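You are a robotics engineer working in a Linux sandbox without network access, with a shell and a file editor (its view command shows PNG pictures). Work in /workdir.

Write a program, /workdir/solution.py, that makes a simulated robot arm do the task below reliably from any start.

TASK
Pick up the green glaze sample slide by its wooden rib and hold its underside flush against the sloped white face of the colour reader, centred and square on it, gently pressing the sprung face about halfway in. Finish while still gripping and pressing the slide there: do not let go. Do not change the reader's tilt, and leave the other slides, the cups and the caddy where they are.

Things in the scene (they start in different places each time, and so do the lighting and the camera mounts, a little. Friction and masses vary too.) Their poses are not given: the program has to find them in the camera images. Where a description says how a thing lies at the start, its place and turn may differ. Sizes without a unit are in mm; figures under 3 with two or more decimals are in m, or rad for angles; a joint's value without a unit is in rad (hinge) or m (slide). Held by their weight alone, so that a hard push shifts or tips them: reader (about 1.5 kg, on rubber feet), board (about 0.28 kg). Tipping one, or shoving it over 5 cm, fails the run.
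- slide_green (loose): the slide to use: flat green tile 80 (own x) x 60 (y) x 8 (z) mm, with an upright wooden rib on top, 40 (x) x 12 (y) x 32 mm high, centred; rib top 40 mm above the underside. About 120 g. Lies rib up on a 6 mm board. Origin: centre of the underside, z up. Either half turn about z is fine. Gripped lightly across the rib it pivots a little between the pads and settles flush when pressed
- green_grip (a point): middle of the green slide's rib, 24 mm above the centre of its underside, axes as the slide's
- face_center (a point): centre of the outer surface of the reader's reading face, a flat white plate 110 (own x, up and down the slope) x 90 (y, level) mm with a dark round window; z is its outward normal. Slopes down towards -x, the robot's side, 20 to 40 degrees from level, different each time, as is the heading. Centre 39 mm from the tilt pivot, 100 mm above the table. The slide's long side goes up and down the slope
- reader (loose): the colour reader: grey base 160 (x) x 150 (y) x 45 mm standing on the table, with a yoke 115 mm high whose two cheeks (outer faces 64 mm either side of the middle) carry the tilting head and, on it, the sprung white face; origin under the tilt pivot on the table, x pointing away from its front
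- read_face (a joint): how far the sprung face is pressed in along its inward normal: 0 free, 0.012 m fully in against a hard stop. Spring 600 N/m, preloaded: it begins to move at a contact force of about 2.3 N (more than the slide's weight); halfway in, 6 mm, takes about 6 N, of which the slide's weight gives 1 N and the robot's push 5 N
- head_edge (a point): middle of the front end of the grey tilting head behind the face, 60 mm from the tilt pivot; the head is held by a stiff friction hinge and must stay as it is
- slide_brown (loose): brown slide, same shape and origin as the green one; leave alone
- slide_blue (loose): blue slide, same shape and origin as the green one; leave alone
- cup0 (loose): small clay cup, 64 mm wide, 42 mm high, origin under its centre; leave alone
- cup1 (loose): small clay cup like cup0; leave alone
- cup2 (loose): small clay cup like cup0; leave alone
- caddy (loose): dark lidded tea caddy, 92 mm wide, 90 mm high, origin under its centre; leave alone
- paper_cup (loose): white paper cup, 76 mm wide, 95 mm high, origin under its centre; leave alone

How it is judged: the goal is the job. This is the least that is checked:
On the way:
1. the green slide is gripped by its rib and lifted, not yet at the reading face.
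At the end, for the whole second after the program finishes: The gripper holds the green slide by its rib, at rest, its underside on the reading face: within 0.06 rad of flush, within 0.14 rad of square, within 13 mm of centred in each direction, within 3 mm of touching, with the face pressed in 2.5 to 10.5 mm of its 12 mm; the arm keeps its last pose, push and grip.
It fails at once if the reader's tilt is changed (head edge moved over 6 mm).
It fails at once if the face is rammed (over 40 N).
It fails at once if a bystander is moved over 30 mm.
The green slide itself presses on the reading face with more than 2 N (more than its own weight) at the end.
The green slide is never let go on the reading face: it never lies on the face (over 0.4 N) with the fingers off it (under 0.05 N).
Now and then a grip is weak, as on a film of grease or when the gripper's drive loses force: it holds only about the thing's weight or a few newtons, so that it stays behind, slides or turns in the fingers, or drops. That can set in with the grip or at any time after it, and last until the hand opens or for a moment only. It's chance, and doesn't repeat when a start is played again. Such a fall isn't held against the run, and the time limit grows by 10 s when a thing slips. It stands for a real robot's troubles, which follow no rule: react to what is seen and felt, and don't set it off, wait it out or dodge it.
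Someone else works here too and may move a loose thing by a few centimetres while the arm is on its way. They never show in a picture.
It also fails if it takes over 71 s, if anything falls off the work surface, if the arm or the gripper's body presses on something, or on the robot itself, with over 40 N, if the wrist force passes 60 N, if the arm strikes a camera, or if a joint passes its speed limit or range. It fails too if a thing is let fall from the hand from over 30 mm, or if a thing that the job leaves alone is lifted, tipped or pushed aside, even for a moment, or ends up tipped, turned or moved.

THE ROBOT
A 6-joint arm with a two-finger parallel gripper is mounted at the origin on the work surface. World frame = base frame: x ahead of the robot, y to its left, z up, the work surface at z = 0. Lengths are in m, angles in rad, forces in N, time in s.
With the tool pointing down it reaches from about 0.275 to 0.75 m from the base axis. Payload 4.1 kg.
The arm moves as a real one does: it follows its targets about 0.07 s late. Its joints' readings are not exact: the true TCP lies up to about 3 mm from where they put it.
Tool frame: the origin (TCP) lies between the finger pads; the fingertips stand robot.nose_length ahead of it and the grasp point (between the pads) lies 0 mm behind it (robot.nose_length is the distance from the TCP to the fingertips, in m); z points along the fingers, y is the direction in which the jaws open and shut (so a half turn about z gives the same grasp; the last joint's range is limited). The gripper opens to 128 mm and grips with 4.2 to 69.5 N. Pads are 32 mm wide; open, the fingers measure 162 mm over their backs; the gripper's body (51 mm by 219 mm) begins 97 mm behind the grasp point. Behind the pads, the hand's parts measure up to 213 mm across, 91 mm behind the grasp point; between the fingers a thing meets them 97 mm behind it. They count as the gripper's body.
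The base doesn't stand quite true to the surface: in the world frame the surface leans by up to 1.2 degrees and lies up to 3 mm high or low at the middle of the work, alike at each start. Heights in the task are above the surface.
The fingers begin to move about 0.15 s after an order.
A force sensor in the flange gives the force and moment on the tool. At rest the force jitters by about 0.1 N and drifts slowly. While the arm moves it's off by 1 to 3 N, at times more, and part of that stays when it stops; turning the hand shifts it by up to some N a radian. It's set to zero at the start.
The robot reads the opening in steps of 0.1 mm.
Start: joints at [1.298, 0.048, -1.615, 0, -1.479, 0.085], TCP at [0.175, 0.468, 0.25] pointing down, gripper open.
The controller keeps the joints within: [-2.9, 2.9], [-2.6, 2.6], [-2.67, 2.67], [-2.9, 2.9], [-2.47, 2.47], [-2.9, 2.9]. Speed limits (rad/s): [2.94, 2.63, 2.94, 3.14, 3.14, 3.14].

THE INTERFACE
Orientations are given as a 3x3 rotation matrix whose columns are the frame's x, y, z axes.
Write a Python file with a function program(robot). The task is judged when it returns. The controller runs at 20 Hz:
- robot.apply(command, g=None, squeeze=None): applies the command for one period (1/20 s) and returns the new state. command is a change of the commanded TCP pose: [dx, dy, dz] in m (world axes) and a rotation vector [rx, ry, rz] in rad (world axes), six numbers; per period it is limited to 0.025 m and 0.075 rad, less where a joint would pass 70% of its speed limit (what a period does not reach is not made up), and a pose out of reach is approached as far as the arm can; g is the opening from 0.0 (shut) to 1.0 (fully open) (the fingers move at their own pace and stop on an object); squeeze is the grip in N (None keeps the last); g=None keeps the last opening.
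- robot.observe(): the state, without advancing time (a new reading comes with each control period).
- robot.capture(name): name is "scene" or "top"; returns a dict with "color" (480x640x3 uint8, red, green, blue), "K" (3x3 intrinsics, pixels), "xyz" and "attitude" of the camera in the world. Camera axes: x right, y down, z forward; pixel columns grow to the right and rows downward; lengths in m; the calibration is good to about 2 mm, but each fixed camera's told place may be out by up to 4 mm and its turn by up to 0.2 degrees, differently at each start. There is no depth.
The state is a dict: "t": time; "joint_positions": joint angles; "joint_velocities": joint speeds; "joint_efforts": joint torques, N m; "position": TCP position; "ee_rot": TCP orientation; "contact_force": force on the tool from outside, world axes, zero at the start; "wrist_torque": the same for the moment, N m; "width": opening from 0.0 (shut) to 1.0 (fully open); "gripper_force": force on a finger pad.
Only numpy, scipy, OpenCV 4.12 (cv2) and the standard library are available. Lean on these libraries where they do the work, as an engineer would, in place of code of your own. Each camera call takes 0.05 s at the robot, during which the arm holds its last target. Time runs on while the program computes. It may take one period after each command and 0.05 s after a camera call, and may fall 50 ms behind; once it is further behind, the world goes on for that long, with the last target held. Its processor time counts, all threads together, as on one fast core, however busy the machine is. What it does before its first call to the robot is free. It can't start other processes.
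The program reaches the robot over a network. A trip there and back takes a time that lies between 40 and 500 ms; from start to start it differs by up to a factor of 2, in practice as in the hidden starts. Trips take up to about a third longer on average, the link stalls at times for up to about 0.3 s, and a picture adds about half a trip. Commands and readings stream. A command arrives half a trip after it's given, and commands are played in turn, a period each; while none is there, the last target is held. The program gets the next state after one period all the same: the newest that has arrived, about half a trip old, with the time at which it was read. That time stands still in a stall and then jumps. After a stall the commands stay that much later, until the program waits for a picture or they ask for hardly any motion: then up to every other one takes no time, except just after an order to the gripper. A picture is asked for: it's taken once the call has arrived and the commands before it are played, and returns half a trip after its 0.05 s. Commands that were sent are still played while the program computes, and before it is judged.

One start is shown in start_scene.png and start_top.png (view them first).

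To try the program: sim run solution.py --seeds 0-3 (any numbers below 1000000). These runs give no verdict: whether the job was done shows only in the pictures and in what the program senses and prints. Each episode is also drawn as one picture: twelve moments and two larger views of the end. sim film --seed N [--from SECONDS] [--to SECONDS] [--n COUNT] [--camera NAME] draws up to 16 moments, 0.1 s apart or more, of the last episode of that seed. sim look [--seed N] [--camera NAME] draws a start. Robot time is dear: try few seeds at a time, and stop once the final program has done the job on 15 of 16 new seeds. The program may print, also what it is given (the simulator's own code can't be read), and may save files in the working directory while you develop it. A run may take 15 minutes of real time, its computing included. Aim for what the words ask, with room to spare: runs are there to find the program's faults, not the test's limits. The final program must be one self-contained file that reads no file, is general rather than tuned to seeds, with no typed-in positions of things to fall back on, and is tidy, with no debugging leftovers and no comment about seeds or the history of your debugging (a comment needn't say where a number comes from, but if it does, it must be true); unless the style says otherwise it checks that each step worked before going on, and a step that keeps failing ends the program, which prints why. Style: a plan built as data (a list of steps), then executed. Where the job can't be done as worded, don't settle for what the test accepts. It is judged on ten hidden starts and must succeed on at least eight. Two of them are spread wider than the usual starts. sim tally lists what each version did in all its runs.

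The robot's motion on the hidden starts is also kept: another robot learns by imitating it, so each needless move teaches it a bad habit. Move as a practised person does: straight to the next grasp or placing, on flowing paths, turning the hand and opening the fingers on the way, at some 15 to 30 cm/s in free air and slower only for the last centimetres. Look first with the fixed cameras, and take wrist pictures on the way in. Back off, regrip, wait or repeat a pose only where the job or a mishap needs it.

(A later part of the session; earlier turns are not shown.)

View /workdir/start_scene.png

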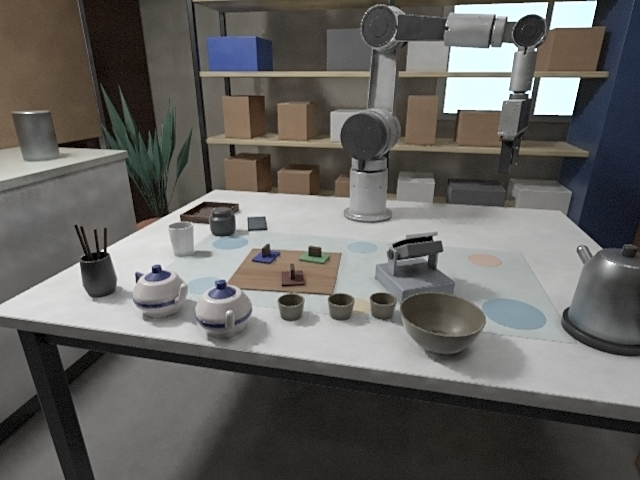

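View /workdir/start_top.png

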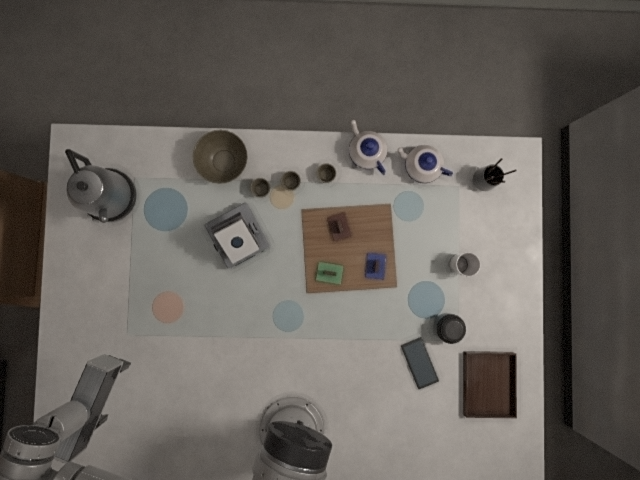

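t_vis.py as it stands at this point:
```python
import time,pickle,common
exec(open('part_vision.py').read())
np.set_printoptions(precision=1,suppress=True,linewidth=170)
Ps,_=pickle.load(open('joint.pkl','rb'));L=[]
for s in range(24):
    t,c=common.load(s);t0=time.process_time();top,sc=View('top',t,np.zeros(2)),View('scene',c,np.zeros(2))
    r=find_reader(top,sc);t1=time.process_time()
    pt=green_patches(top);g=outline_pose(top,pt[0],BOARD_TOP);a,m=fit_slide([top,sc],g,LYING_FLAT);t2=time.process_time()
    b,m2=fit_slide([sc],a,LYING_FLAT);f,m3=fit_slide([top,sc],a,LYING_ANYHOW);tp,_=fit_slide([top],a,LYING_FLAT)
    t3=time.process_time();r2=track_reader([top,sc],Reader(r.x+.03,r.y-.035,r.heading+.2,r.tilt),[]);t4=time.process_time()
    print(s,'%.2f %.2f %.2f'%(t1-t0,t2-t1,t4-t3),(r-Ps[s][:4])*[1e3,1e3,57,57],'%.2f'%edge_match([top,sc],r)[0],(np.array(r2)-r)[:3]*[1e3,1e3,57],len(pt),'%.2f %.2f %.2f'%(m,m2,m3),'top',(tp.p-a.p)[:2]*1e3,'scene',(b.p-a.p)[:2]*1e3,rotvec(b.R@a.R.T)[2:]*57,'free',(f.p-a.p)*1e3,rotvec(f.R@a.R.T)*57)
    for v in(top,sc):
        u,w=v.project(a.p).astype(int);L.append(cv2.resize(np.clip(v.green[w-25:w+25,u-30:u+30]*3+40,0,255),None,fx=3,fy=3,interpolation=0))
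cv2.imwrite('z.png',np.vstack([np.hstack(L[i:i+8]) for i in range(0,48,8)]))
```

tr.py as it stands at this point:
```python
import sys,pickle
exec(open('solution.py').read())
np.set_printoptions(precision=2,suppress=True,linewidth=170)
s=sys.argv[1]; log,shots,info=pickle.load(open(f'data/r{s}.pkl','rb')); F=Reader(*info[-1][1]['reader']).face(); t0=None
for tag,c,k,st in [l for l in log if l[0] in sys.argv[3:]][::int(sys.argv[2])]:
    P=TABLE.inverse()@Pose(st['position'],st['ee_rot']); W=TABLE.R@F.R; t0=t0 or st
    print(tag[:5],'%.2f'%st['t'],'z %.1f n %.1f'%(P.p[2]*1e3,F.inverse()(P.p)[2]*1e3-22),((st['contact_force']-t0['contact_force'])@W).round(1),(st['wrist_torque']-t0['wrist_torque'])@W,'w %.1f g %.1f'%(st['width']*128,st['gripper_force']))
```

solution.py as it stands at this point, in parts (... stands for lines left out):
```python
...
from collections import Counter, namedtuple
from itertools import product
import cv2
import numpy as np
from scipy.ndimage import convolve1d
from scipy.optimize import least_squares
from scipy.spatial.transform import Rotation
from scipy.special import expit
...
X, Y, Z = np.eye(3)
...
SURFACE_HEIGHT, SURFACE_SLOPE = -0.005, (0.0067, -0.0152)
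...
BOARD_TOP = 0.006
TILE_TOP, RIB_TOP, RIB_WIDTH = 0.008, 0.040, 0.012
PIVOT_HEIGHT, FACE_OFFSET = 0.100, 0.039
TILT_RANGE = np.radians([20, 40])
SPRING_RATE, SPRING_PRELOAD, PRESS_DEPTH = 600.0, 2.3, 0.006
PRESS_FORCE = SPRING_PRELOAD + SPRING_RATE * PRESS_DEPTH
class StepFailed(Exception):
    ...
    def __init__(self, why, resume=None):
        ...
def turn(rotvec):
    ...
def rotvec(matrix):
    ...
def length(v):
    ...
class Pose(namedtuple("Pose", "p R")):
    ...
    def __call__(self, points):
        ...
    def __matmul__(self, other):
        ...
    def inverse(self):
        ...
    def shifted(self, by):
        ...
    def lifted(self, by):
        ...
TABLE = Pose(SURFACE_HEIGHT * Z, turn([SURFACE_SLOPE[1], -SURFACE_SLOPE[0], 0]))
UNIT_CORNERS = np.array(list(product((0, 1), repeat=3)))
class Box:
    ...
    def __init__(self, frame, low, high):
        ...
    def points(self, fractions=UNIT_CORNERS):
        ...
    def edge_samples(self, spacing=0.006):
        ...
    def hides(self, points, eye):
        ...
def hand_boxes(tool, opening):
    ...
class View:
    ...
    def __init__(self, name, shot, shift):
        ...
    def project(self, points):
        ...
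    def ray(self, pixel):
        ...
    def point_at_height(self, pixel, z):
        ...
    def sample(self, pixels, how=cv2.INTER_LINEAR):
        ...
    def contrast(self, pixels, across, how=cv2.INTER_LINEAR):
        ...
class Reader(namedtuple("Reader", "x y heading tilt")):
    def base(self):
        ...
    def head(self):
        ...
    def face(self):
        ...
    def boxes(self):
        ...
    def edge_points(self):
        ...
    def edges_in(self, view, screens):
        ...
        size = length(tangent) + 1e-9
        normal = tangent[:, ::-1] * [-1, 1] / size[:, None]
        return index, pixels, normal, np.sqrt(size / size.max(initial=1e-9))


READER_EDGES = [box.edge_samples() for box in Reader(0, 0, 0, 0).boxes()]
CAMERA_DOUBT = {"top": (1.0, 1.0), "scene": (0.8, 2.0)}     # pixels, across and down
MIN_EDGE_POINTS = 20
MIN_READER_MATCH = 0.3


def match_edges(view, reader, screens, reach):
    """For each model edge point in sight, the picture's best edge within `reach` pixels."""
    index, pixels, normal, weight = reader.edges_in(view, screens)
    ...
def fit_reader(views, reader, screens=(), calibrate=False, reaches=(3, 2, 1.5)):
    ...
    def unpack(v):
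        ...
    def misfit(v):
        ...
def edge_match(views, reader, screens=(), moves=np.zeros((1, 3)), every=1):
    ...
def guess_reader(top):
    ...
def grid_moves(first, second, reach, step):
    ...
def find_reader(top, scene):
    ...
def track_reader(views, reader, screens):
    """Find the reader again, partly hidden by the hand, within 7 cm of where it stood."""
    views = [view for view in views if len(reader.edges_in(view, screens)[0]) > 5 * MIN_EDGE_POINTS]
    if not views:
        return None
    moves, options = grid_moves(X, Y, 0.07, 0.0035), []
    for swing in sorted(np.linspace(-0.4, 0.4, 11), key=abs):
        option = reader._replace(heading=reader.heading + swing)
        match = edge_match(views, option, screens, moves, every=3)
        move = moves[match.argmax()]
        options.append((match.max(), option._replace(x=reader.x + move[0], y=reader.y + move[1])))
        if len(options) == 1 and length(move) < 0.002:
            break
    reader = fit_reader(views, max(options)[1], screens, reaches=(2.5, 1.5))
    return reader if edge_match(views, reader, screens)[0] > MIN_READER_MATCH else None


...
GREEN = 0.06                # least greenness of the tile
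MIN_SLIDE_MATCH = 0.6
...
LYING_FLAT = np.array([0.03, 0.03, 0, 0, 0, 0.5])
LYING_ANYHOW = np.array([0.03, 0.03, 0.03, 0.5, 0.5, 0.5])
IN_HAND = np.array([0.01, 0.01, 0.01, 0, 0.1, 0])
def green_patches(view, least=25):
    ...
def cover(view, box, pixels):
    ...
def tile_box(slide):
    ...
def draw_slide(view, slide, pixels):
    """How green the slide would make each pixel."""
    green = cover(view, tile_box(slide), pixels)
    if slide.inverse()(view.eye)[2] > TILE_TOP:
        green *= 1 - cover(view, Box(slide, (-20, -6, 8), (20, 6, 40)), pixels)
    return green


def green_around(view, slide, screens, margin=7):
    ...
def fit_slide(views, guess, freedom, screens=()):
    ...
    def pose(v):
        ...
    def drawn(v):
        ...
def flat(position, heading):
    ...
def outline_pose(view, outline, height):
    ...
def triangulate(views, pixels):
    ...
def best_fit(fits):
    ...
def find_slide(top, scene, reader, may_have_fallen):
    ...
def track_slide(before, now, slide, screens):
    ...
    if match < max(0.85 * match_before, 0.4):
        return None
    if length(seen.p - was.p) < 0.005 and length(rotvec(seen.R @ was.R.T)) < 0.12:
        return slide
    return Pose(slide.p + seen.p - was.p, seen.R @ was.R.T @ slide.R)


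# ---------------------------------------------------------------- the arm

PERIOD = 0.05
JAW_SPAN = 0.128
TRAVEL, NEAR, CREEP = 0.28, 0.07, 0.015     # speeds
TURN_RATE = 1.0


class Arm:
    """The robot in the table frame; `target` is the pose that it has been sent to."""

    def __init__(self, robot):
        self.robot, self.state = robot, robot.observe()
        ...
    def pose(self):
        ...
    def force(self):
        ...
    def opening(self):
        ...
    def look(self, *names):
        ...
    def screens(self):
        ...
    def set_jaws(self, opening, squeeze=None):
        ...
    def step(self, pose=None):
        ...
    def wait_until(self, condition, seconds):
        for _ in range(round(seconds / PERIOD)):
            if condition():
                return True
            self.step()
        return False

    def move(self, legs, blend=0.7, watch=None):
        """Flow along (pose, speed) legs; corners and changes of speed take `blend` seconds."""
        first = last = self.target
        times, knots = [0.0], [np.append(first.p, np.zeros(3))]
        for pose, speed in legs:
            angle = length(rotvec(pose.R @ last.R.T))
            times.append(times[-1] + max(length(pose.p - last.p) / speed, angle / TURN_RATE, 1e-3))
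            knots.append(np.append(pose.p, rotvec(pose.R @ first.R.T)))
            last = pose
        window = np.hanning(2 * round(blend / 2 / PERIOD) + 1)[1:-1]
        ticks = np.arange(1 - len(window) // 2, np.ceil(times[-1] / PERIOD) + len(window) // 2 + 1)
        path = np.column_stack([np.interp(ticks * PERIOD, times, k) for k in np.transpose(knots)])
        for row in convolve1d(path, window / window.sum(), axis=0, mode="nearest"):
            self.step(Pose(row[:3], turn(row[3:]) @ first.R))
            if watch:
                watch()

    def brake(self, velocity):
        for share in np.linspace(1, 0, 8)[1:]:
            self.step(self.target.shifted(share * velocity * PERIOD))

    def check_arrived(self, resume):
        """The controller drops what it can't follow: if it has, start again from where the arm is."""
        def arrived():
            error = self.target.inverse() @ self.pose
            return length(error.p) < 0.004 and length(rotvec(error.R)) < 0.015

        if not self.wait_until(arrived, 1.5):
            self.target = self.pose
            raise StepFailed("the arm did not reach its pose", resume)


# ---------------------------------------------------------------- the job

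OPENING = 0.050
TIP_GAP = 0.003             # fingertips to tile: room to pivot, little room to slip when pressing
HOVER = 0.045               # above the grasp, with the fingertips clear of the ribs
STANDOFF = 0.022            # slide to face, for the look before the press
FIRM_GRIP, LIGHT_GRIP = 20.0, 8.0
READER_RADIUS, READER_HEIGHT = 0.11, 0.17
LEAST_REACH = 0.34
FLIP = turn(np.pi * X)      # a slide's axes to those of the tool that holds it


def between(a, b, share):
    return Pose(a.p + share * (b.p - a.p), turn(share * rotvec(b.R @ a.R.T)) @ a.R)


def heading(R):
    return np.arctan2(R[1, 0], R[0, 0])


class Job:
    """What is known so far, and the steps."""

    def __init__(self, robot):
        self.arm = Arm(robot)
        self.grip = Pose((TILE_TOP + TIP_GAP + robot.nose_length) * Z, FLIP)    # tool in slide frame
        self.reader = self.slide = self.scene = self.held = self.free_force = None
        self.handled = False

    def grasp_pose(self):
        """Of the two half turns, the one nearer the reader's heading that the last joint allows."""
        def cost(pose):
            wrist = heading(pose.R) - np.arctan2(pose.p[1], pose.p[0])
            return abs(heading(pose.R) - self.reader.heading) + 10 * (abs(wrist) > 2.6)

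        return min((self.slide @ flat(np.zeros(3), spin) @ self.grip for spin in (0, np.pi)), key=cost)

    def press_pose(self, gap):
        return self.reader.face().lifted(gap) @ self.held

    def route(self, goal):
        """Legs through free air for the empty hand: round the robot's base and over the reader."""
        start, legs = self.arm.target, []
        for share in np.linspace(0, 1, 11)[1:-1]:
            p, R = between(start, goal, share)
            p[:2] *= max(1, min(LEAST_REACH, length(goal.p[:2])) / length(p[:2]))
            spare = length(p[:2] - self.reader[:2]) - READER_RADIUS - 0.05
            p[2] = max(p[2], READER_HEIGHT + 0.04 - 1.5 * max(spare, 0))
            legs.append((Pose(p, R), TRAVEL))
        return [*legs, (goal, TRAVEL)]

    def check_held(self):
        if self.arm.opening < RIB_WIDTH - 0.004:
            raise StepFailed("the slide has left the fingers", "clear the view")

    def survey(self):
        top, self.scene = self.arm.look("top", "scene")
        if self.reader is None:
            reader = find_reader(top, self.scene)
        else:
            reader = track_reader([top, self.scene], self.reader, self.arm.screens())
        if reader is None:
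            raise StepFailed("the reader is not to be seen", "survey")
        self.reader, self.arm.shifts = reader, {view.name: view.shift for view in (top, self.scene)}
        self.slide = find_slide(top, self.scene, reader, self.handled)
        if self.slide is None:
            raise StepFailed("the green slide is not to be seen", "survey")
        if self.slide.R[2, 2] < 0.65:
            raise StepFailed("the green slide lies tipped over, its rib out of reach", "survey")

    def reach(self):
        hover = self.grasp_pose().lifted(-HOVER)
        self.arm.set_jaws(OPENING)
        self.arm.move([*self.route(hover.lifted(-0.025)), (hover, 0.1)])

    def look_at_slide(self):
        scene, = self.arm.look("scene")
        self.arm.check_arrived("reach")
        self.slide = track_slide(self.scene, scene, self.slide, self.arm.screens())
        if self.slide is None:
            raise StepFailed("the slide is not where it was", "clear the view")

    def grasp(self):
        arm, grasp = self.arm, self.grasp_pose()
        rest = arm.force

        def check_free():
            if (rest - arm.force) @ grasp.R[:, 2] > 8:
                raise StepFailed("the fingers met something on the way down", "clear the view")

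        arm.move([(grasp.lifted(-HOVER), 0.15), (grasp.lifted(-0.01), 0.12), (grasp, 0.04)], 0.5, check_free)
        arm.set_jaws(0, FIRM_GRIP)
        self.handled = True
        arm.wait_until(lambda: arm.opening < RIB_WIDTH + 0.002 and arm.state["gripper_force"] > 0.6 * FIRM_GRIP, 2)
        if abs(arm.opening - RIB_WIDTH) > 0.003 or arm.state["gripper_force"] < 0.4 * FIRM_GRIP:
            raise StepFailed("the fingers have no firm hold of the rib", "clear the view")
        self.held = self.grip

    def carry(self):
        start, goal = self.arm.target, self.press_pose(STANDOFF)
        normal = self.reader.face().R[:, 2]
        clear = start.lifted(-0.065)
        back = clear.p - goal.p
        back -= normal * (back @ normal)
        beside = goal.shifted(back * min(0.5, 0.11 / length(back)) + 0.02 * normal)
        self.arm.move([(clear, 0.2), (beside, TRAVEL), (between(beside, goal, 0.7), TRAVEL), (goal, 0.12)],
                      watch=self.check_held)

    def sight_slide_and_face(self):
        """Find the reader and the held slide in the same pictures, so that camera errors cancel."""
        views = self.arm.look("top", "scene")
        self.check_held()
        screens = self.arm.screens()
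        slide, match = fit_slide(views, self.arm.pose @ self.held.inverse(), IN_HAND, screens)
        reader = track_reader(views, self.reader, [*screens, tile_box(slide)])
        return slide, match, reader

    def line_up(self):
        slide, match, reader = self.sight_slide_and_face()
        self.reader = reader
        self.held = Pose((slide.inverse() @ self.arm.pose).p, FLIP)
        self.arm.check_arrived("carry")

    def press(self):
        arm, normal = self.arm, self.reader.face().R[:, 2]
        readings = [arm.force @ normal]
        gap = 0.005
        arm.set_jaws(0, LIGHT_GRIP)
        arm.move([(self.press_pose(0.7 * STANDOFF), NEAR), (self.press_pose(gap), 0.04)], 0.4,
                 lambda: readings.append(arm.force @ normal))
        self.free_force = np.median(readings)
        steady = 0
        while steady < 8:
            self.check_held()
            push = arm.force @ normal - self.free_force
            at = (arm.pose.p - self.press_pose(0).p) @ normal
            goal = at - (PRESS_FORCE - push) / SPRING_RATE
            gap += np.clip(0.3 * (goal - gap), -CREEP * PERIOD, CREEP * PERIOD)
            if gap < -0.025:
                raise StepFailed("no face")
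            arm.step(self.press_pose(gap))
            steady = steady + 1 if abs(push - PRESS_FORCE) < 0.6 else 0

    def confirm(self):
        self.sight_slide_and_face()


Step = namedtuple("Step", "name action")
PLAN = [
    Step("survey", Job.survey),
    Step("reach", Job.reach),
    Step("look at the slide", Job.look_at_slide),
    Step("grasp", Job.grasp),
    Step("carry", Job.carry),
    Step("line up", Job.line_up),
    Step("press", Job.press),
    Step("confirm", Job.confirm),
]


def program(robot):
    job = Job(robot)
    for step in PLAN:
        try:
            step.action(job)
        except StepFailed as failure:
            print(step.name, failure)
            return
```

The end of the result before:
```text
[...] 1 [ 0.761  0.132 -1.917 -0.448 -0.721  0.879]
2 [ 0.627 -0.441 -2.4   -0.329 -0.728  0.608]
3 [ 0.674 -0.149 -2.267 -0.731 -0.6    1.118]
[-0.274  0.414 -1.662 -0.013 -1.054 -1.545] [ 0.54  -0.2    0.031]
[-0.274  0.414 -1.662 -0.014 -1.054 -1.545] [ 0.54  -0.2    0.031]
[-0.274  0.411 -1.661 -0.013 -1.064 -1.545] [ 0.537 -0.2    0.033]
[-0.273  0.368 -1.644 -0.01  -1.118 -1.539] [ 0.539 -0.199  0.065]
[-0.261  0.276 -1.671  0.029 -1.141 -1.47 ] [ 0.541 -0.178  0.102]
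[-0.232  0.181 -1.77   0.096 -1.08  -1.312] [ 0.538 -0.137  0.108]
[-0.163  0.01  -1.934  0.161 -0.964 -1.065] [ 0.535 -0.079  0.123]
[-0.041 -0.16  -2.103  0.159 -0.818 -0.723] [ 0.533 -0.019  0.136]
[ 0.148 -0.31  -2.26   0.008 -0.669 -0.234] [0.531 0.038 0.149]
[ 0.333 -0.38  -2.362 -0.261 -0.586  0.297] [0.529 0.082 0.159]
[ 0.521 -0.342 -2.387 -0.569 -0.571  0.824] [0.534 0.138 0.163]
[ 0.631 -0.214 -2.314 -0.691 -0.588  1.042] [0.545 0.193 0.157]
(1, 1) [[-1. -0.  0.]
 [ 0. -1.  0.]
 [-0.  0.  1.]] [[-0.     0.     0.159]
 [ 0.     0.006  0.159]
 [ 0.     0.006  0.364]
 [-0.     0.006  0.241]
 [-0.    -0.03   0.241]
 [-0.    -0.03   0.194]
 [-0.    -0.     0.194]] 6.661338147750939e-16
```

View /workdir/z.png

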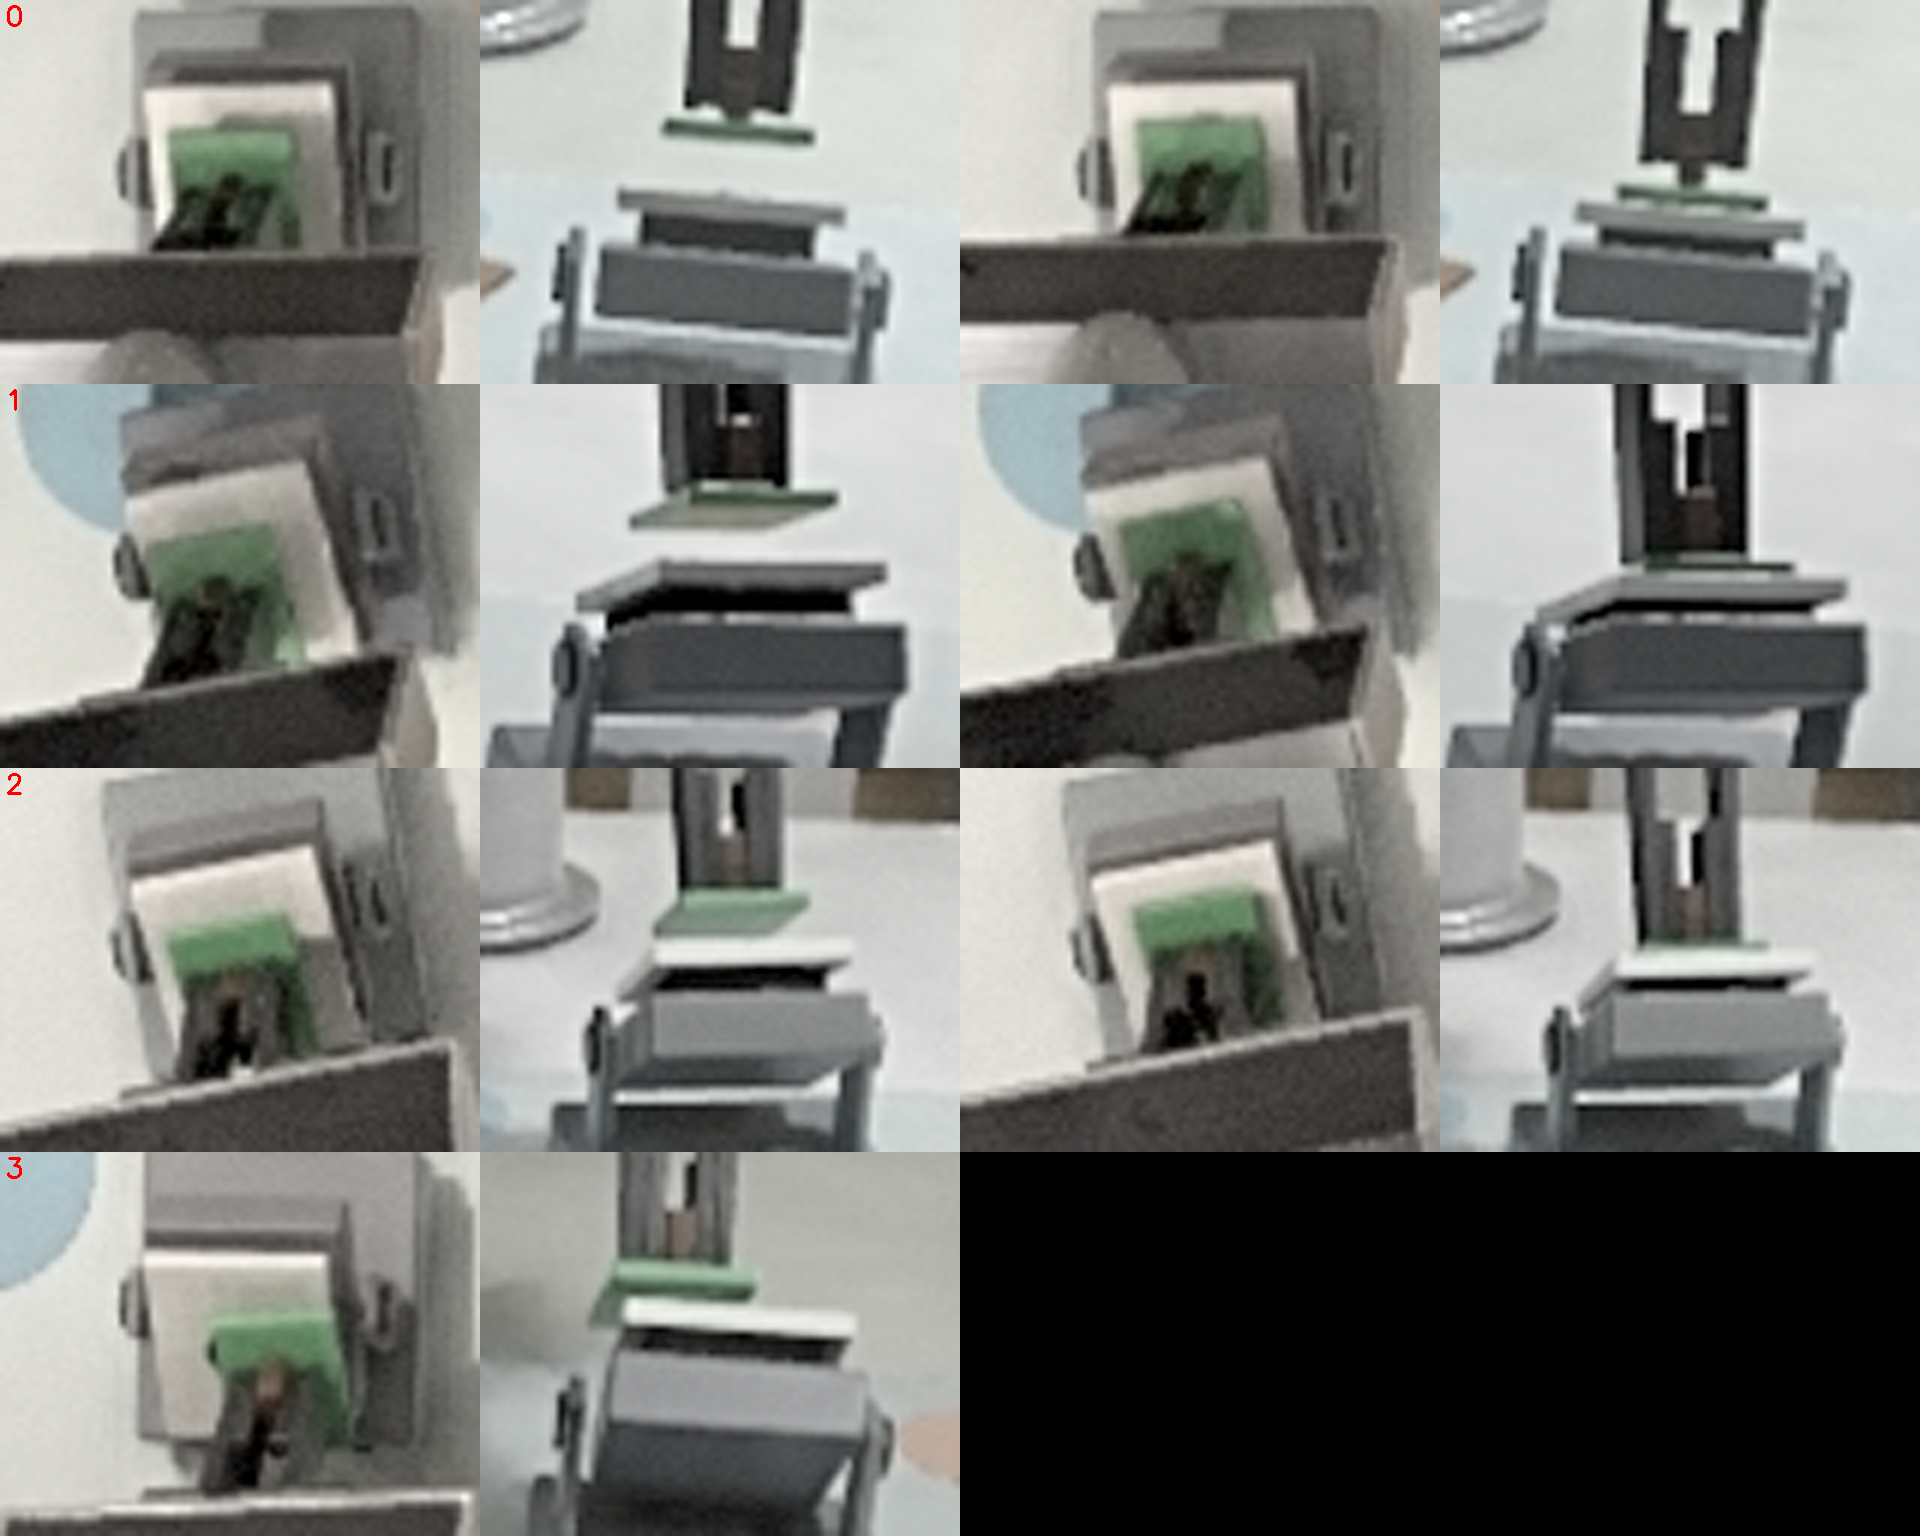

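```bash
cd /workdir; python3 tr.py 0 2 "look at the slide" grasp carry | head -26
python3 - <<'E'
s=open('part_vision.py').read()
s=s.replace('''    """How green the slide would make each pixel."""
    green = cover(view, tile_box(slide), pixels)
    if slide.inverse()(view.eye)[2] > TILE_TOP:
        green *= 1 - cover(view, Box(slide, (-20, -6, 8), (20, 6, 40)), pixels)
    return green
''','''    """How green the slide would make each pixel: the rib and the underside are not glazed."""
    if slide.inverse()(view.eye)[2] > 0:
        bare = cover(view, Box(slide, (-20, -6, 8), (20, 6, 40)), pixels)
    else:
        bare = cover(view, Box(slide, (-40, -30, -2), (40, 30, -1)), pixels)
    return cover(view, tile_box(slide), pixels) * (1 - bare)
''')
s=s.replace("MIN_EDGE_POINTS = 20","MIN_EDGE_POINTS = 100").replace("5 * MIN_EDGE_POINTS","MIN_EDGE_POINTS")
open('part_vision.py','w').write(s)

s=open('part_motion.py').read()
s=s.replace('''

# ---------------------------------------------------------------- the arm
''','''

def find_held_slide(views, expected, screens):
    """The slide in the fingers, where it may have slid down or swung."""
    slide, match = fit_slide(views, expected, IN_HAND, screens)
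    if match < GOOD_SLIDE_MATCH or length(slide.p - expected.p) > 0.008:
        starts = [expected @ Pose(-drop * Z, turn(swing * Y)) for drop in (0, 0.01, 0.02) for swing in (0, 0.3)]
        slide, match = best_fit(fit_slide(views, start, IN_HAND, screens) for start in starts)
    return slide if match > MIN_SLIDE_MATCH else None


# ---------------------------------------------------------------- the arm
''')
s=s.replace("TRAVEL, NEAR, CREEP = 0.28, 0.07, 0.015     # speeds","TRAVEL, NEAR, CREEP = 0.28, 0.04, 0.012     # speeds")
a=s.index("        for row in convolve1d"); b=s.index("    def check_arrived")
s=s[:a]+'''        for row in convolve1d(path, window / window.sum(), axis=0, mode="nearest"):
            stride = row[:3] - self.target.p
            self.step(Pose(row[:3], turn(row[3:]) @ first.R))
            if stop and stop():
                self.brake(stride)
                return False
        return True

    def brake(self, stride):
        for share in np.linspace(1, 0, 2 + int(length(stride) / (BRAKING * PERIOD ** 2)))[1:-1]:
            self.step(self.target.shifted(share * stride))

'''+s[b:]
s=s.replace('''blend=0.7, watch=None):
        """Flow along (pose, speed) legs; corners and changes of speed take `blend` seconds."""''','''blend=0.7, stop=None):
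        """Flow along (pose, speed) legs, each change taking `blend` s. False if `stop` cut it short."""''')
s=s.replace("TURN_RATE = 1.0\n","TURN_RATE, BRAKING = 1.0, 1.0\n")
s=s[:s.index("# ---------------------------------------------------------------- the job")]+'''# ---------------------------------------------------------------- the job

OPENING = 0.050
TIP_GAP = 0.003             # fingertips to tile: room to pivot, little room to slip when pressing
HOVER = 0.045               # above the grasp, with the fingertips clear of the ribs
LIFT = 0.065                # takes the slide clear of the other ribs
STANDOFF = 0.035            # slide to face, for the look before the press
FIRM_GRIP, LIGHT_GRIP = 20.0, 8.0
READER_RADIUS, READER_HEIGHT = 0.11, 0.17
LEAST_REACH = 0.34
FLIP = turn(np.pi * X)      # a slide's axes to those of the tool that holds it


def heading(R):
    return np.arctan2(R[1, 0], R[0, 0])


def bearing(pose):
    return np.arctan2(pose.p[1], pose.p[0])


def about_z(angle):
    return flat(np.zeros(3), angle)


def between(a, b, share):
    return Pose(a.p + share * (b.p - a.p), turn(share * rotvec(b.R @ a.R.T)) @ a.R)


def swung_between(a, b, share):
    """Like `between`, but swinging about the base, which keeps a tilted wrist off the base's axis."""
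    sweep = bearing(b) - bearing(a)
    return about_z(share * sweep) @ between(a, about_z(-sweep) @ b, share)


class Job:
    """What is known so far, and the steps."""

    def __init__(self, robot):
        self.arm = Arm(robot)
        self.home = self.arm.target
        self.grip = Pose((TILE_TOP + TIP_GAP + robot.nose_length) * Z, FLIP)    # tool in slide frame
        self.held = self.grip                                                   # the same, as seen
        self.reader = self.slide = self.scene = self.free_force = None
        self.handled = False

    # Poses and paths.

    def grasp_pose(self):
        """Of the two half turns, the one nearer the reader's heading that the last joint allows."""
        def cost(pose):
            return abs(heading(pose.R) - self.reader.heading) + 10 * (abs(heading(pose.R) - bearing(pose)) > 2.6)

        return min((self.slide @ about_z(spin) @ self.grip for spin in (0, np.pi)), key=cost)

    def press_pose(self, gap):
        return self.reader.face().lifted(gap) @ self.held

    def empty_route(self, start, goal):
        """Legs for the empty hand: straight, but round the robot's base and over the reader."""
        legs = []
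        for share in np.linspace(0, 1, 11)[1:-1]:
            p, R = between(start, goal, share)
            p[:2] *= max(1, LEAST_REACH / length(p[:2]))
            spare = length(p[:2] - self.reader[:2]) - READER_RADIUS - 0.05
            p[2] = max(p[2], READER_HEIGHT + 0.04 - max(spare, 0))
            legs.append((Pose(p, R), TRAVEL))
        return [*legs, (goal, TRAVEL)]

    def laden_route(self):
        """Legs in an arc from above the slide's place to above the face."""
        start, goal = self.grasp_pose().lifted(-LIFT), self.press_pose(STANDOFF + 0.025)
        summit = max(1 - (READER_RADIUS + 0.02) / length((goal.p - start.p)[:2]), 0.3)
        heights = start.p[2], goal.p[2] + 0.01, goal.p[2]
        legs = []
        for share in np.linspace(0, 1, 11):
            p, R = swung_between(start, goal, share)
            p[2] = np.interp(share, (0, summit, 1), heights)
            legs.append((Pose(p, R), TRAVEL))
        return legs

    # Senses.

    def hand_empty(self):
        return self.arm.opening < RIB_WIDTH - 0.004

    def check_held(self):
        if self.hand_empty():
            raise StepFailed("the slide has left the fingers", "clear the view")

    def push(self):
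        """The force between slide and face."""
        return self.arm.force @ self.reader.face().R[:, 2] - self.free_force

    def sight_slide_and_face(self):
        """Find the reader and the held slide in the same pictures, so that camera errors cancel."""
        views = self.arm.look("top", "scene")
        self.check_held()
        screens, expected = self.arm.screens(), self.arm.pose @ self.held.inverse()
        reader = track_reader(views, self.reader, [*screens, tile_box(expected)])
        if reader is None:
            raise StepFailed("the reader is not where it was", "put back")
        self.reader = reader
        face = reader.boxes()[0]
        slide = find_held_slide([v for v in views if not face.hides(expected([TILE_TOP * Z]), v.eye)[0]
                                 or v.name == "top"], expected, screens)
        if slide is None:
            raise StepFailed("the slide is not as it should be in the fingers", "put back")
        return slide

    # Steps.

    def survey(self):
        top, self.scene = self.arm.look("top", "scene")
        known = self.reader and track_reader([top, self.scene], self.reader, self.arm.screens())
        self.reader = known or find_reader(top, self.scene)
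        if self.reader is None:
            raise StepFailed("the reader is not to be seen", "survey")
        self.arm.shifts = {view.name: view.shift for view in (top, self.scene)}
        self.slide = find_slide(top, self.scene, self.reader, self.handled)
        if self.slide is None:
            raise StepFailed("the green slide is not to be seen", "survey")
        if self.slide.R[2, 2] < 0.65:
            raise StepFailed("the green slide lies tipped over, its rib out of reach", "survey")

    def reach(self):
        hover = self.grasp_pose().lifted(-HOVER)
        self.arm.set_jaws(OPENING)
        self.arm.move([*self.empty_route(self.arm.target, hover.lifted(-0.025)), (hover, 0.1)])

    def look_at_slide(self):
        scene, = self.arm.look("scene")
        self.arm.check_arrived("clear the view")
        self.slide = track_slide(self.scene, scene, self.slide, self.arm.screens())
        if self.slide is None:
            raise StepFailed("the slide is not where it was", "clear the view")

    def grasp(self):
        arm, grasp, rest = self.arm, self.grasp_pose(), self.arm.force
        self.handled, self.held = True, self.grip
        legs = [(grasp.lifted(-HOVER), 0.12), (grasp.lifted(-0.012), 0.1), (grasp, NEAR)]
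        if not arm.move(legs, blend=0.6, stop=lambda: (rest - arm.force) @ grasp.R[:, 2] > 8):
            arm.step(arm.pose.lifted(-0.002))
            raise StepFailed("the fingers met something on the way down", "clear the view")

        def gripping():
            return abs(arm.opening - RIB_WIDTH) < 0.002 and arm.state["gripper_force"] > 0.6 * FIRM_GRIP

        arm.set_jaws(0, FIRM_GRIP)
        if not arm.wait_until(gripping, 2):
            raise StepFailed("the fingers have no firm hold of the rib", "clear the view")

    def carry(self):
        (clear, _), *arc = self.laden_route()
        self.arm.move([(clear, 0.2), *arc, (self.press_pose(STANDOFF), 0.1)], stop=self.hand_empty)
        self.check_held()

    def line_up(self):
        seen = self.sight_slide_and_face().inverse() @ self.arm.pose
        self.arm.check_arrived("put back")
        if length(seen.p - self.grip.p) > 0.015 or length(rotvec(seen.R @ FLIP)) > 0.2:
            raise StepFailed("the slide has slipped in the fingers", "put back")
        self.held = Pose(np.append(seen.p[:2], max(seen.p[2], self.grip.p[2])), FLIP)

    def press(self):
        arm, normal = self.arm, self.reader.face().R[:, 2]
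        start, gap = arm.target, (arm.target.p - self.press_pose(0).p) @ normal
        if length(start.p - self.press_pose(gap).p) > 0.01:
            arm.move([(self.press_pose(gap), 0.12)], blend=0.6)
        self.free_force = arm.force @ normal
        self.settle_on_face()

    def settle_on_face(self):
        """Move along the normal to where, by the spring's rate, the push will be right."""
        arm, normal = self.arm, self.reader.face().R[:, 2]
        gap = (arm.target.p - self.press_pose(0).p) @ normal
        speed, steady, eased = 0.0, 0, False
        for tick in range(round(8 / PERIOD)):
            self.check_held()
            at, lack = (arm.pose.p - self.press_pose(0).p) @ normal, PRESS_FORCE - self.push()
            if at < -0.02:
                raise StepFailed("the face does not push back", "put back")
            if not eased and self.push() > 0.7 * SPRING_PRELOAD:
                arm.set_jaws(0, LIGHT_GRIP)     # lets the slide pivot flush
                eased = True
            steady = steady + 1 if abs(lack) < 0.6 else 0
            if steady == 6:
                return
            goal = at - np.clip(lack / SPRING_RATE, -PRESS_DEPTH, PRESS_DEPTH)
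            wanted = np.clip(4 * (gap - goal), -NEAR, CREEP)
            if not eased:
                wanted = max(wanted, np.clip(4 * (gap - 0.008), 0, NEAR))
            speed = min(wanted, speed + 0.15 * PERIOD)
            gap -= speed * PERIOD
            ahead = arm.target.shifted(-speed * PERIOD * normal)
            arm.step(between(ahead, self.press_pose(gap), min(0.04 * (tick + 1), 1)))
        raise StepFailed("the push does not settle", "back off")

    def confirm(self):
        offset = self.sight_slide_and_face().inverse() @ self.reader.face()
        askew = rotvec(self.arm.pose.R @ self.press_pose(0).R.T)
        if np.abs(offset.p[:2]).max() > 0.008 or length(askew) > 0.05:
            raise StepFailed("the slide is not centred and square on the face", "back off")
        self.arm.step()
        if abs(self.push() - PRESS_FORCE) > 0.9:
            self.settle_on_face()
        self.check_held()

    # Remedies.

    def back_off(self):
        self.arm.set_jaws(0, FIRM_GRIP)
        self.arm.move([(self.arm.target.lifted(-STANDOFF), 0.08)], stop=self.hand_empty)
        self.check_held()

    def put_back(self):
        """Set the slide down where it lay; in a light grip it gives way as it lands."""
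        arm, grasp = self.arm, self.grasp_pose()
        arm.set_jaws(0, FIRM_GRIP)
        arm.move([(arm.target.lifted(-0.02), 0.1), *reversed(self.laden_route()), (grasp.lifted(-HOVER), 0.1)],
                 stop=self.hand_empty)
        self.check_held()
        arm.check_arrived(None)
        arm.set_jaws(0, LIGHT_GRIP)
        rest = arm.force
        arm.move([(grasp.lifted(-0.001), NEAR)], stop=lambda: (rest - arm.force) @ grasp.R[:, 2] > 8)

    def clear_view(self):
        """Open the hand and take it out of the cameras' way."""
        arm = self.arm
        arm.set_jaws(OPENING, FIRM_GRIP)
        if not self.hand_empty() and not arm.wait_until(lambda: arm.opening > 0.7 * OPENING, 2):
            raise StepFailed("the hand does not open")
        clear = arm.target.lifted(-HOVER)
        arm.move([(clear, 0.15), *self.empty_route(clear, self.home)])


Step = namedtuple("Step", "name action then")
PLAN = [
    Step("survey", Job.survey, then="reach"),
    Step("reach", Job.reach, then="look at the slide"),
    Step("look at the slide", Job.look_at_slide, then="grasp"),
    Step("grasp", Job.grasp, then="carry"),
    Step("carry", Job.carry, then="line up"),
    Step("line up", Job.line_up, then="press"),
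    Step("press", Job.press, then="confirm"),
    Step("confirm", Job.confirm, then=None),
]
REMEDIES = [
    Step("back off", Job.back_off, then="line up"),
    Step("put back", Job.put_back, then="clear the view"),
    Step("clear the view", Job.clear_view, then="survey"),
]
MOST_TRIES = 4


def program(robot):
    job, failures = Job(robot), Counter()
    steps = {step.name: step for step in PLAN + REMEDIES}
    step = PLAN[0]
    while step:
        try:
            step.action(job)
            step = steps.get(step.then)
        except StepFailed as failure:
            failures[step.name] += 1
            if failure.resume is None or failures[step.name] == MOST_TRIES:
                print(f"Giving up at '{step.name}': {failure}.")
                return
            print(f"'{step.name}' failed: {failure}; going on with '{failure.resume}'.")
            step = steps[failure.resume]
    print(f"Holding the slide on the face with {job.push():.1f} N.")
'''
s=s.replace("        self.home = self.arm.target\n","")
s=s.replace('''        arm.move([(clear, 0.15), *self.empty_route(clear, self.home)])''','''        aside = about_z(bearing(clear) + 0.5) @ Pose(LEAST_REACH * X + (READER_HEIGHT + 0.06) * Z, FLIP)
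        arm.move([(clear, 0.15), *self.empty_route(clear, aside)])''')
open('part_motion.py','w').write(s)
E
cat part_vision.py part_motion.py > solution.py
cat > t_path.py <<'E'
exec(open('solution.py').read())
np.set_printoptions(precision=3,suppress=True,linewidth=170)
AX=np.array([[0,0,1],[0,1,0],[0,-1,0],[0,0,1],[0,-1,0],[0,0,1.]]);LK=np.array([[0,0,.318],[0,.018,.364],[0,0,0],[0,0,.482],[0,-.06,0],[0,0,.388]])
def fk(q):
    M=np.eye(3);p=np.zeros(3);o=[];a=[]
    for i in range(6): o.append(p);a.append(M@AX[i]);M=M@turn(q[i]*AX[i]);p=p+M@LK[i]
    a=np.array(a);return p,M@np.diag([-1,-1,1]),np.hstack([np.cross(a,p-np.array(o)),a]).T
class Fake:
    nose_length=.011
    def __init__(s): s.q=np.array([1.298,.048,-1.615,0,-1.479,.085]);s.p,s.R,_=fk(s.q);s.L=[]
    def observe(s): return dict(position=s.p,ee_rot=s.R,width=.094,contact_force=np.zeros(3),gripper_force=20)
    def apply(s,c,**k):
        s.p=s.p+c[:3];s.R=turn(c[3:])@s.R
        for i in range(2): p,R,J=fk(s.q);s.q=s.q+np.linalg.solve(J,np.r_[s.p-p,rotvec(s.R@R.T)])
        s.L.append((s.q,TABLE.inverse()@Pose(s.p,s.R)));return s.observe()
def dist(P,boxes): return min(length(np.maximum(np.maximum(b.low-(q:=b.frame.inverse()(P)),q-b.high),0)).min() for b in boxes)
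I=Pose(np.zeros(3),np.eye(3));pts=lambda bs:np.vstack([b.points(b.edge_samples()[0]) for b in bs])
H=pts([Box(I,(-16,-42,-97),(16,42,11)),Box(I,(-26,-110,-200),(26,110,-91))]);T=pts([Box(I,(-40,-30,14),(40,30,27))])
rng=np.random.default_rng(0);out=[]
for k in range(150):
    r=Reader(rng.uniform(.42,.66),rng.uniform(.16,.45),rng.uniform(-.1,.68),rng.uniform(*TILT_RANGE));sp=np.array([rng.uniform(.35,.66),rng.uniform(-.33,-.02),.006])
    if length(sp[:2]-r[:2])<.23 or np.hypot(r.x,r.y)<.49: continue
    f=Fake();j=Job(f);j.reader=r;j.slide=flat(sp,rng.uniform(-3,3));j.reach();j.grasp();n=len(f.L);j.carry();m=len(f.L);j.arm.move([(j.press_pose(-.003),.04)])
    Q=np.array([l[0] for l in f.L]);P=np.array([l[1].p for l in f.L]);B=r.boxes()
    out.append([(abs(np.diff(Q,axis=0))*20/[2.94,2.63,2.94,3.14,3.14,3.14]).max(),([2.9,2.6,2.67,2.9,2.47,2.9]-abs(Q)).min(),min(dist(l[1](H),B) for l in f.L[:m:2]),min(dist(l[1](T),B) for l in f.L[n:m]),length(np.diff(P,2,axis=0)).max()*400,n/20,(m-n)/20,*r])
o=np.array(out);print('speed margin hand tile acc t t');print(o.min(0),np.median(o,0),o.max(0),sep='\n');print(o[np.argsort(-o[:,0])[:3]],o[np.argsort(o[:,1])[:3]],sep='\n')
E
python3 t_path.py
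cat > t_hand.py <<'E'
import sys,pickle
exec(open('solution.py').read())
np.set_printoptions(precision=1,suppress=True,linewidth=170)
for s in sys.argv[1:]:
  log,shots,info=pickle.load(open(f'data/r{s}.pkl','rb')); r=Reader(*info[-1][1]['reader'])
  for tag in('line up','confirm'):
    sh=[x for x in shots if x[0]==tag][-2:]
    if not sh: continue
    V=[View(n,c,info[-1][2][n]) for _,n,c,_ in sh]; st=sh[-1][3]; P=TABLE.inverse()@Pose(st['position'],st['ee_rot']); ex=P@Pose(.022*Z,FLIP).inverse(); sc=hand_boxes(P,.012)
    o=[]
    for vs in(V,V[:1]):
        a,m=fit_slide(vs,ex,IN_HAND,sc); h=ex.inverse()@a; o+=[h.p*1e3,'%.1f m%.2f'%(rotvec(h.R)[1]*57,m)]
    print(s,tag,'%.0f'%(r.tilt*57.3),*o,'rd %.2f'%edge_match(V,r,sc+[tile_box(ex)])[0],'n %.1f'%(r.face().inverse()(ex.p)[2]*1e3))
E
python3 t_hand.py 0 1 2 3
```

```text
grasp 3.88 z 74.1 n -23.5 [0. 0. 0.] [0. 0. 0.] w 49.9 g 0.0
grasp 3.98 z 73.9 n -23.7 [-0.   0.1  0.1] [ 0.01 -0.   -0.01] w 49.9 g 0.0
grasp 4.08 z 73.6 n -23.9 [-0.2  0.3  0.3] [ 0.01  0.   -0.  ] w 49.9 g 0.0
grasp 4.17 z 73.1 n -24.7 [-0.   0.2  0.6] [0.   0.01 0.01] w 49.9 g 0.0
grasp 4.28 z 69.2 n -28.8 [0.4 0.2 0.7] [ 0.01 -0.02  0.01] w 49.9 g 0.0
grasp 4.38 z 59.8 n -37.3 [-0.4  0.6  0.7] [ 0.01 -0.02 -0.01] w 49.9 g 0.0
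grasp 4.47 z 48.1 n -47.4 [ 0.2  1.  -0.7] [ 0.   -0.01  0.01] w 49.9 g 0.0
grasp 4.58 z 37.1 n -56.7 [-0.5  0.4 -0.9] [-0.    0.01 -0.  ] w 49.9 g 0.0
grasp 4.67 z 31.2 n -62.1 [-0.4  0.1 -0.5] [0.01 0.01 0.01] w 49.9 g 0.0
grasp 4.78 z 29.5 n -64.3 [-0.3 -0.3 -0. ] [-0.01 -0.02  0.  ] w 49.9 g 0.0
grasp 4.88 z 29.3 n -64.9 [-0.   0.1  0.1] [-0.01 -0.01  0.  ] w 49.9 g 0.0
grasp 4.98 z 29.2 n -65.1 [-0.2  0.3 -0.1] [ 0.01 -0.01  0.01] w 49.9 g 0.0
grasp 5.08 z 29.1 n -65.1 [-0.1  0.1  0.1] [ 0.   -0.01  0.01] w 49.9 g 0.0
grasp 5.18 z 29.0 n -65.1 [-0.2  0.2 -0.1] [-0.01 -0.   -0.  ] w 40.0 g 0.0
grasp 5.28 z 29.0 n -65.2 [-0.2  0.   0.2] [ 0.01 -0.    0.01] w 22.0 g 0.0
carry 5.38 z 28.9 n -65.2 [2.9 1.9 6.5] [ 0.18  0.06 -0.08] w 11.9 g 20.0
carry 5.48 z 28.9 n -65.2 [2.8 2.  6.7] [ 0.21  0.08 -0.09] w 11.9 g 20.0
carry 5.58 z 28.9 n -65.2 [2.7 2.  6.4] [ 0.2   0.07 -0.09] w 11.9 g 20.0
carry 5.67 z 29.0 n -65.2 [2.6 0.6 2.8] [-0.02 -0.17 -0.01] w 11.9 g 20.0
carry 5.78 z 30.4 n -63.2 [-0.8 -0.  -1.8] [ 0.01  0.01 -0.01] w 11.9 g 20.0
carry 5.88 z 37.1 n -56.5 [-0.9 -0.4 -2.4] [-0.01  0.   -0.01] w 11.9 g 20.0
carry 5.97 z 49.7 n -45.2 [ 0.1 -0.1 -1.5] [-0.03  0.01 -0.  ] w 11.9 g 20.0
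carry 6.08 z 69.5 n -28.3 [-0.6  0.6 -1.1] [-0.03  0.    0.03] w 11.9 g 20.0
carry 6.17 z 87.3 n -13.3 [-0.3 -0.6  0.5] [-0.05  0.03  0.02] w 11.9 g 20.0
carry 6.28 z 101.8 n -1.8 [-0.7 -0.  -0.2] [-0.02  0.06 -0.01] w 11.9 g 20.0
carry 6.38 z 112.4 n 6.1 [ 0.6  0.5 -1.3] [ 0.02  0.1  -0.05] w 11.9 g 20.0
speed margin hand tile acc t t
[ 0.213  0.057  0.027  0.017  0.67   4.     2.2    0.42   0.162 -0.091  0.349]
[0.277 0.489 0.046 0.03  0.819 4.65  2.95  0.561 0.313 0.279 0.532]
[0.849 0.779 0.046 0.03  0.894 5.3   4.1   0.66  0.447 0.674 0.696]
[[0.849 0.057 0.041 0.026 0.878 4.95  3.2   0.436 0.26  0.236 0.686]
 [0.823 0.085 0.046 0.03  0.867 4.95  3.05  0.457 0.225 0.254 0.646]
 [0.765 0.224 0.046 0.03  0.8   4.5   2.8   0.494 0.301 0.594 0.675]]
[[0.849 0.057 0.041 0.026 0.878 4.95  3.2   0.436 0.26  0.236 0.686]
 [0.823 0.085 0.046 0.03  0.867 4.95  3.05  0.457 0.225 0.254 0.646]
 [0.263 0.165 0.029 0.021 0.767 4.5   2.7   0.462 0.272 0.127 0.687]]
0 line up 23 [ 2.   0.6 -3.6] -4.0 m0.91 [ 0.5  0.9 -3.6] 2.0 m0.93 rd 0.73 n 22.8
0 confirm 23 [ 1.1  0.9 -5. ] -4.1 m0.91 [ 1.1  0.6 -1.5] 0.0 m0.92 rd 0.69 n 0.2
1 line up 29 [-0.9  2.1  1.8] 1.0 m0.94 [-1.   2.1 -0.7] -2.4 m0.95 rd 0.68 n 22.6
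1 confirm 29 [0.5 1.6 7.5] 4.8 m0.94 [-0.7  2.7  1.9] 0.9 m0.96 rd 0.62 n -6.6
2 line up 30 [-2.2  1.9 -0.5] 5.1 m0.87 [-8.7  3.7 -6.1] 20.0 m0.90 rd 0.69 n 22.4
2 confirm 30 [-0.7  1.8  3.5] 6.5 m0.88 [-9.8  4.4 -7.4] 20.7 m0.90 rd 0.65 n -1.7
3 line up 40 [ 2.3  0.4 -0.8] 3.3 m0.88 [ -0.8   2.4 -12.9] -7.4 m0.91 rd 0.68 n 18.5
```

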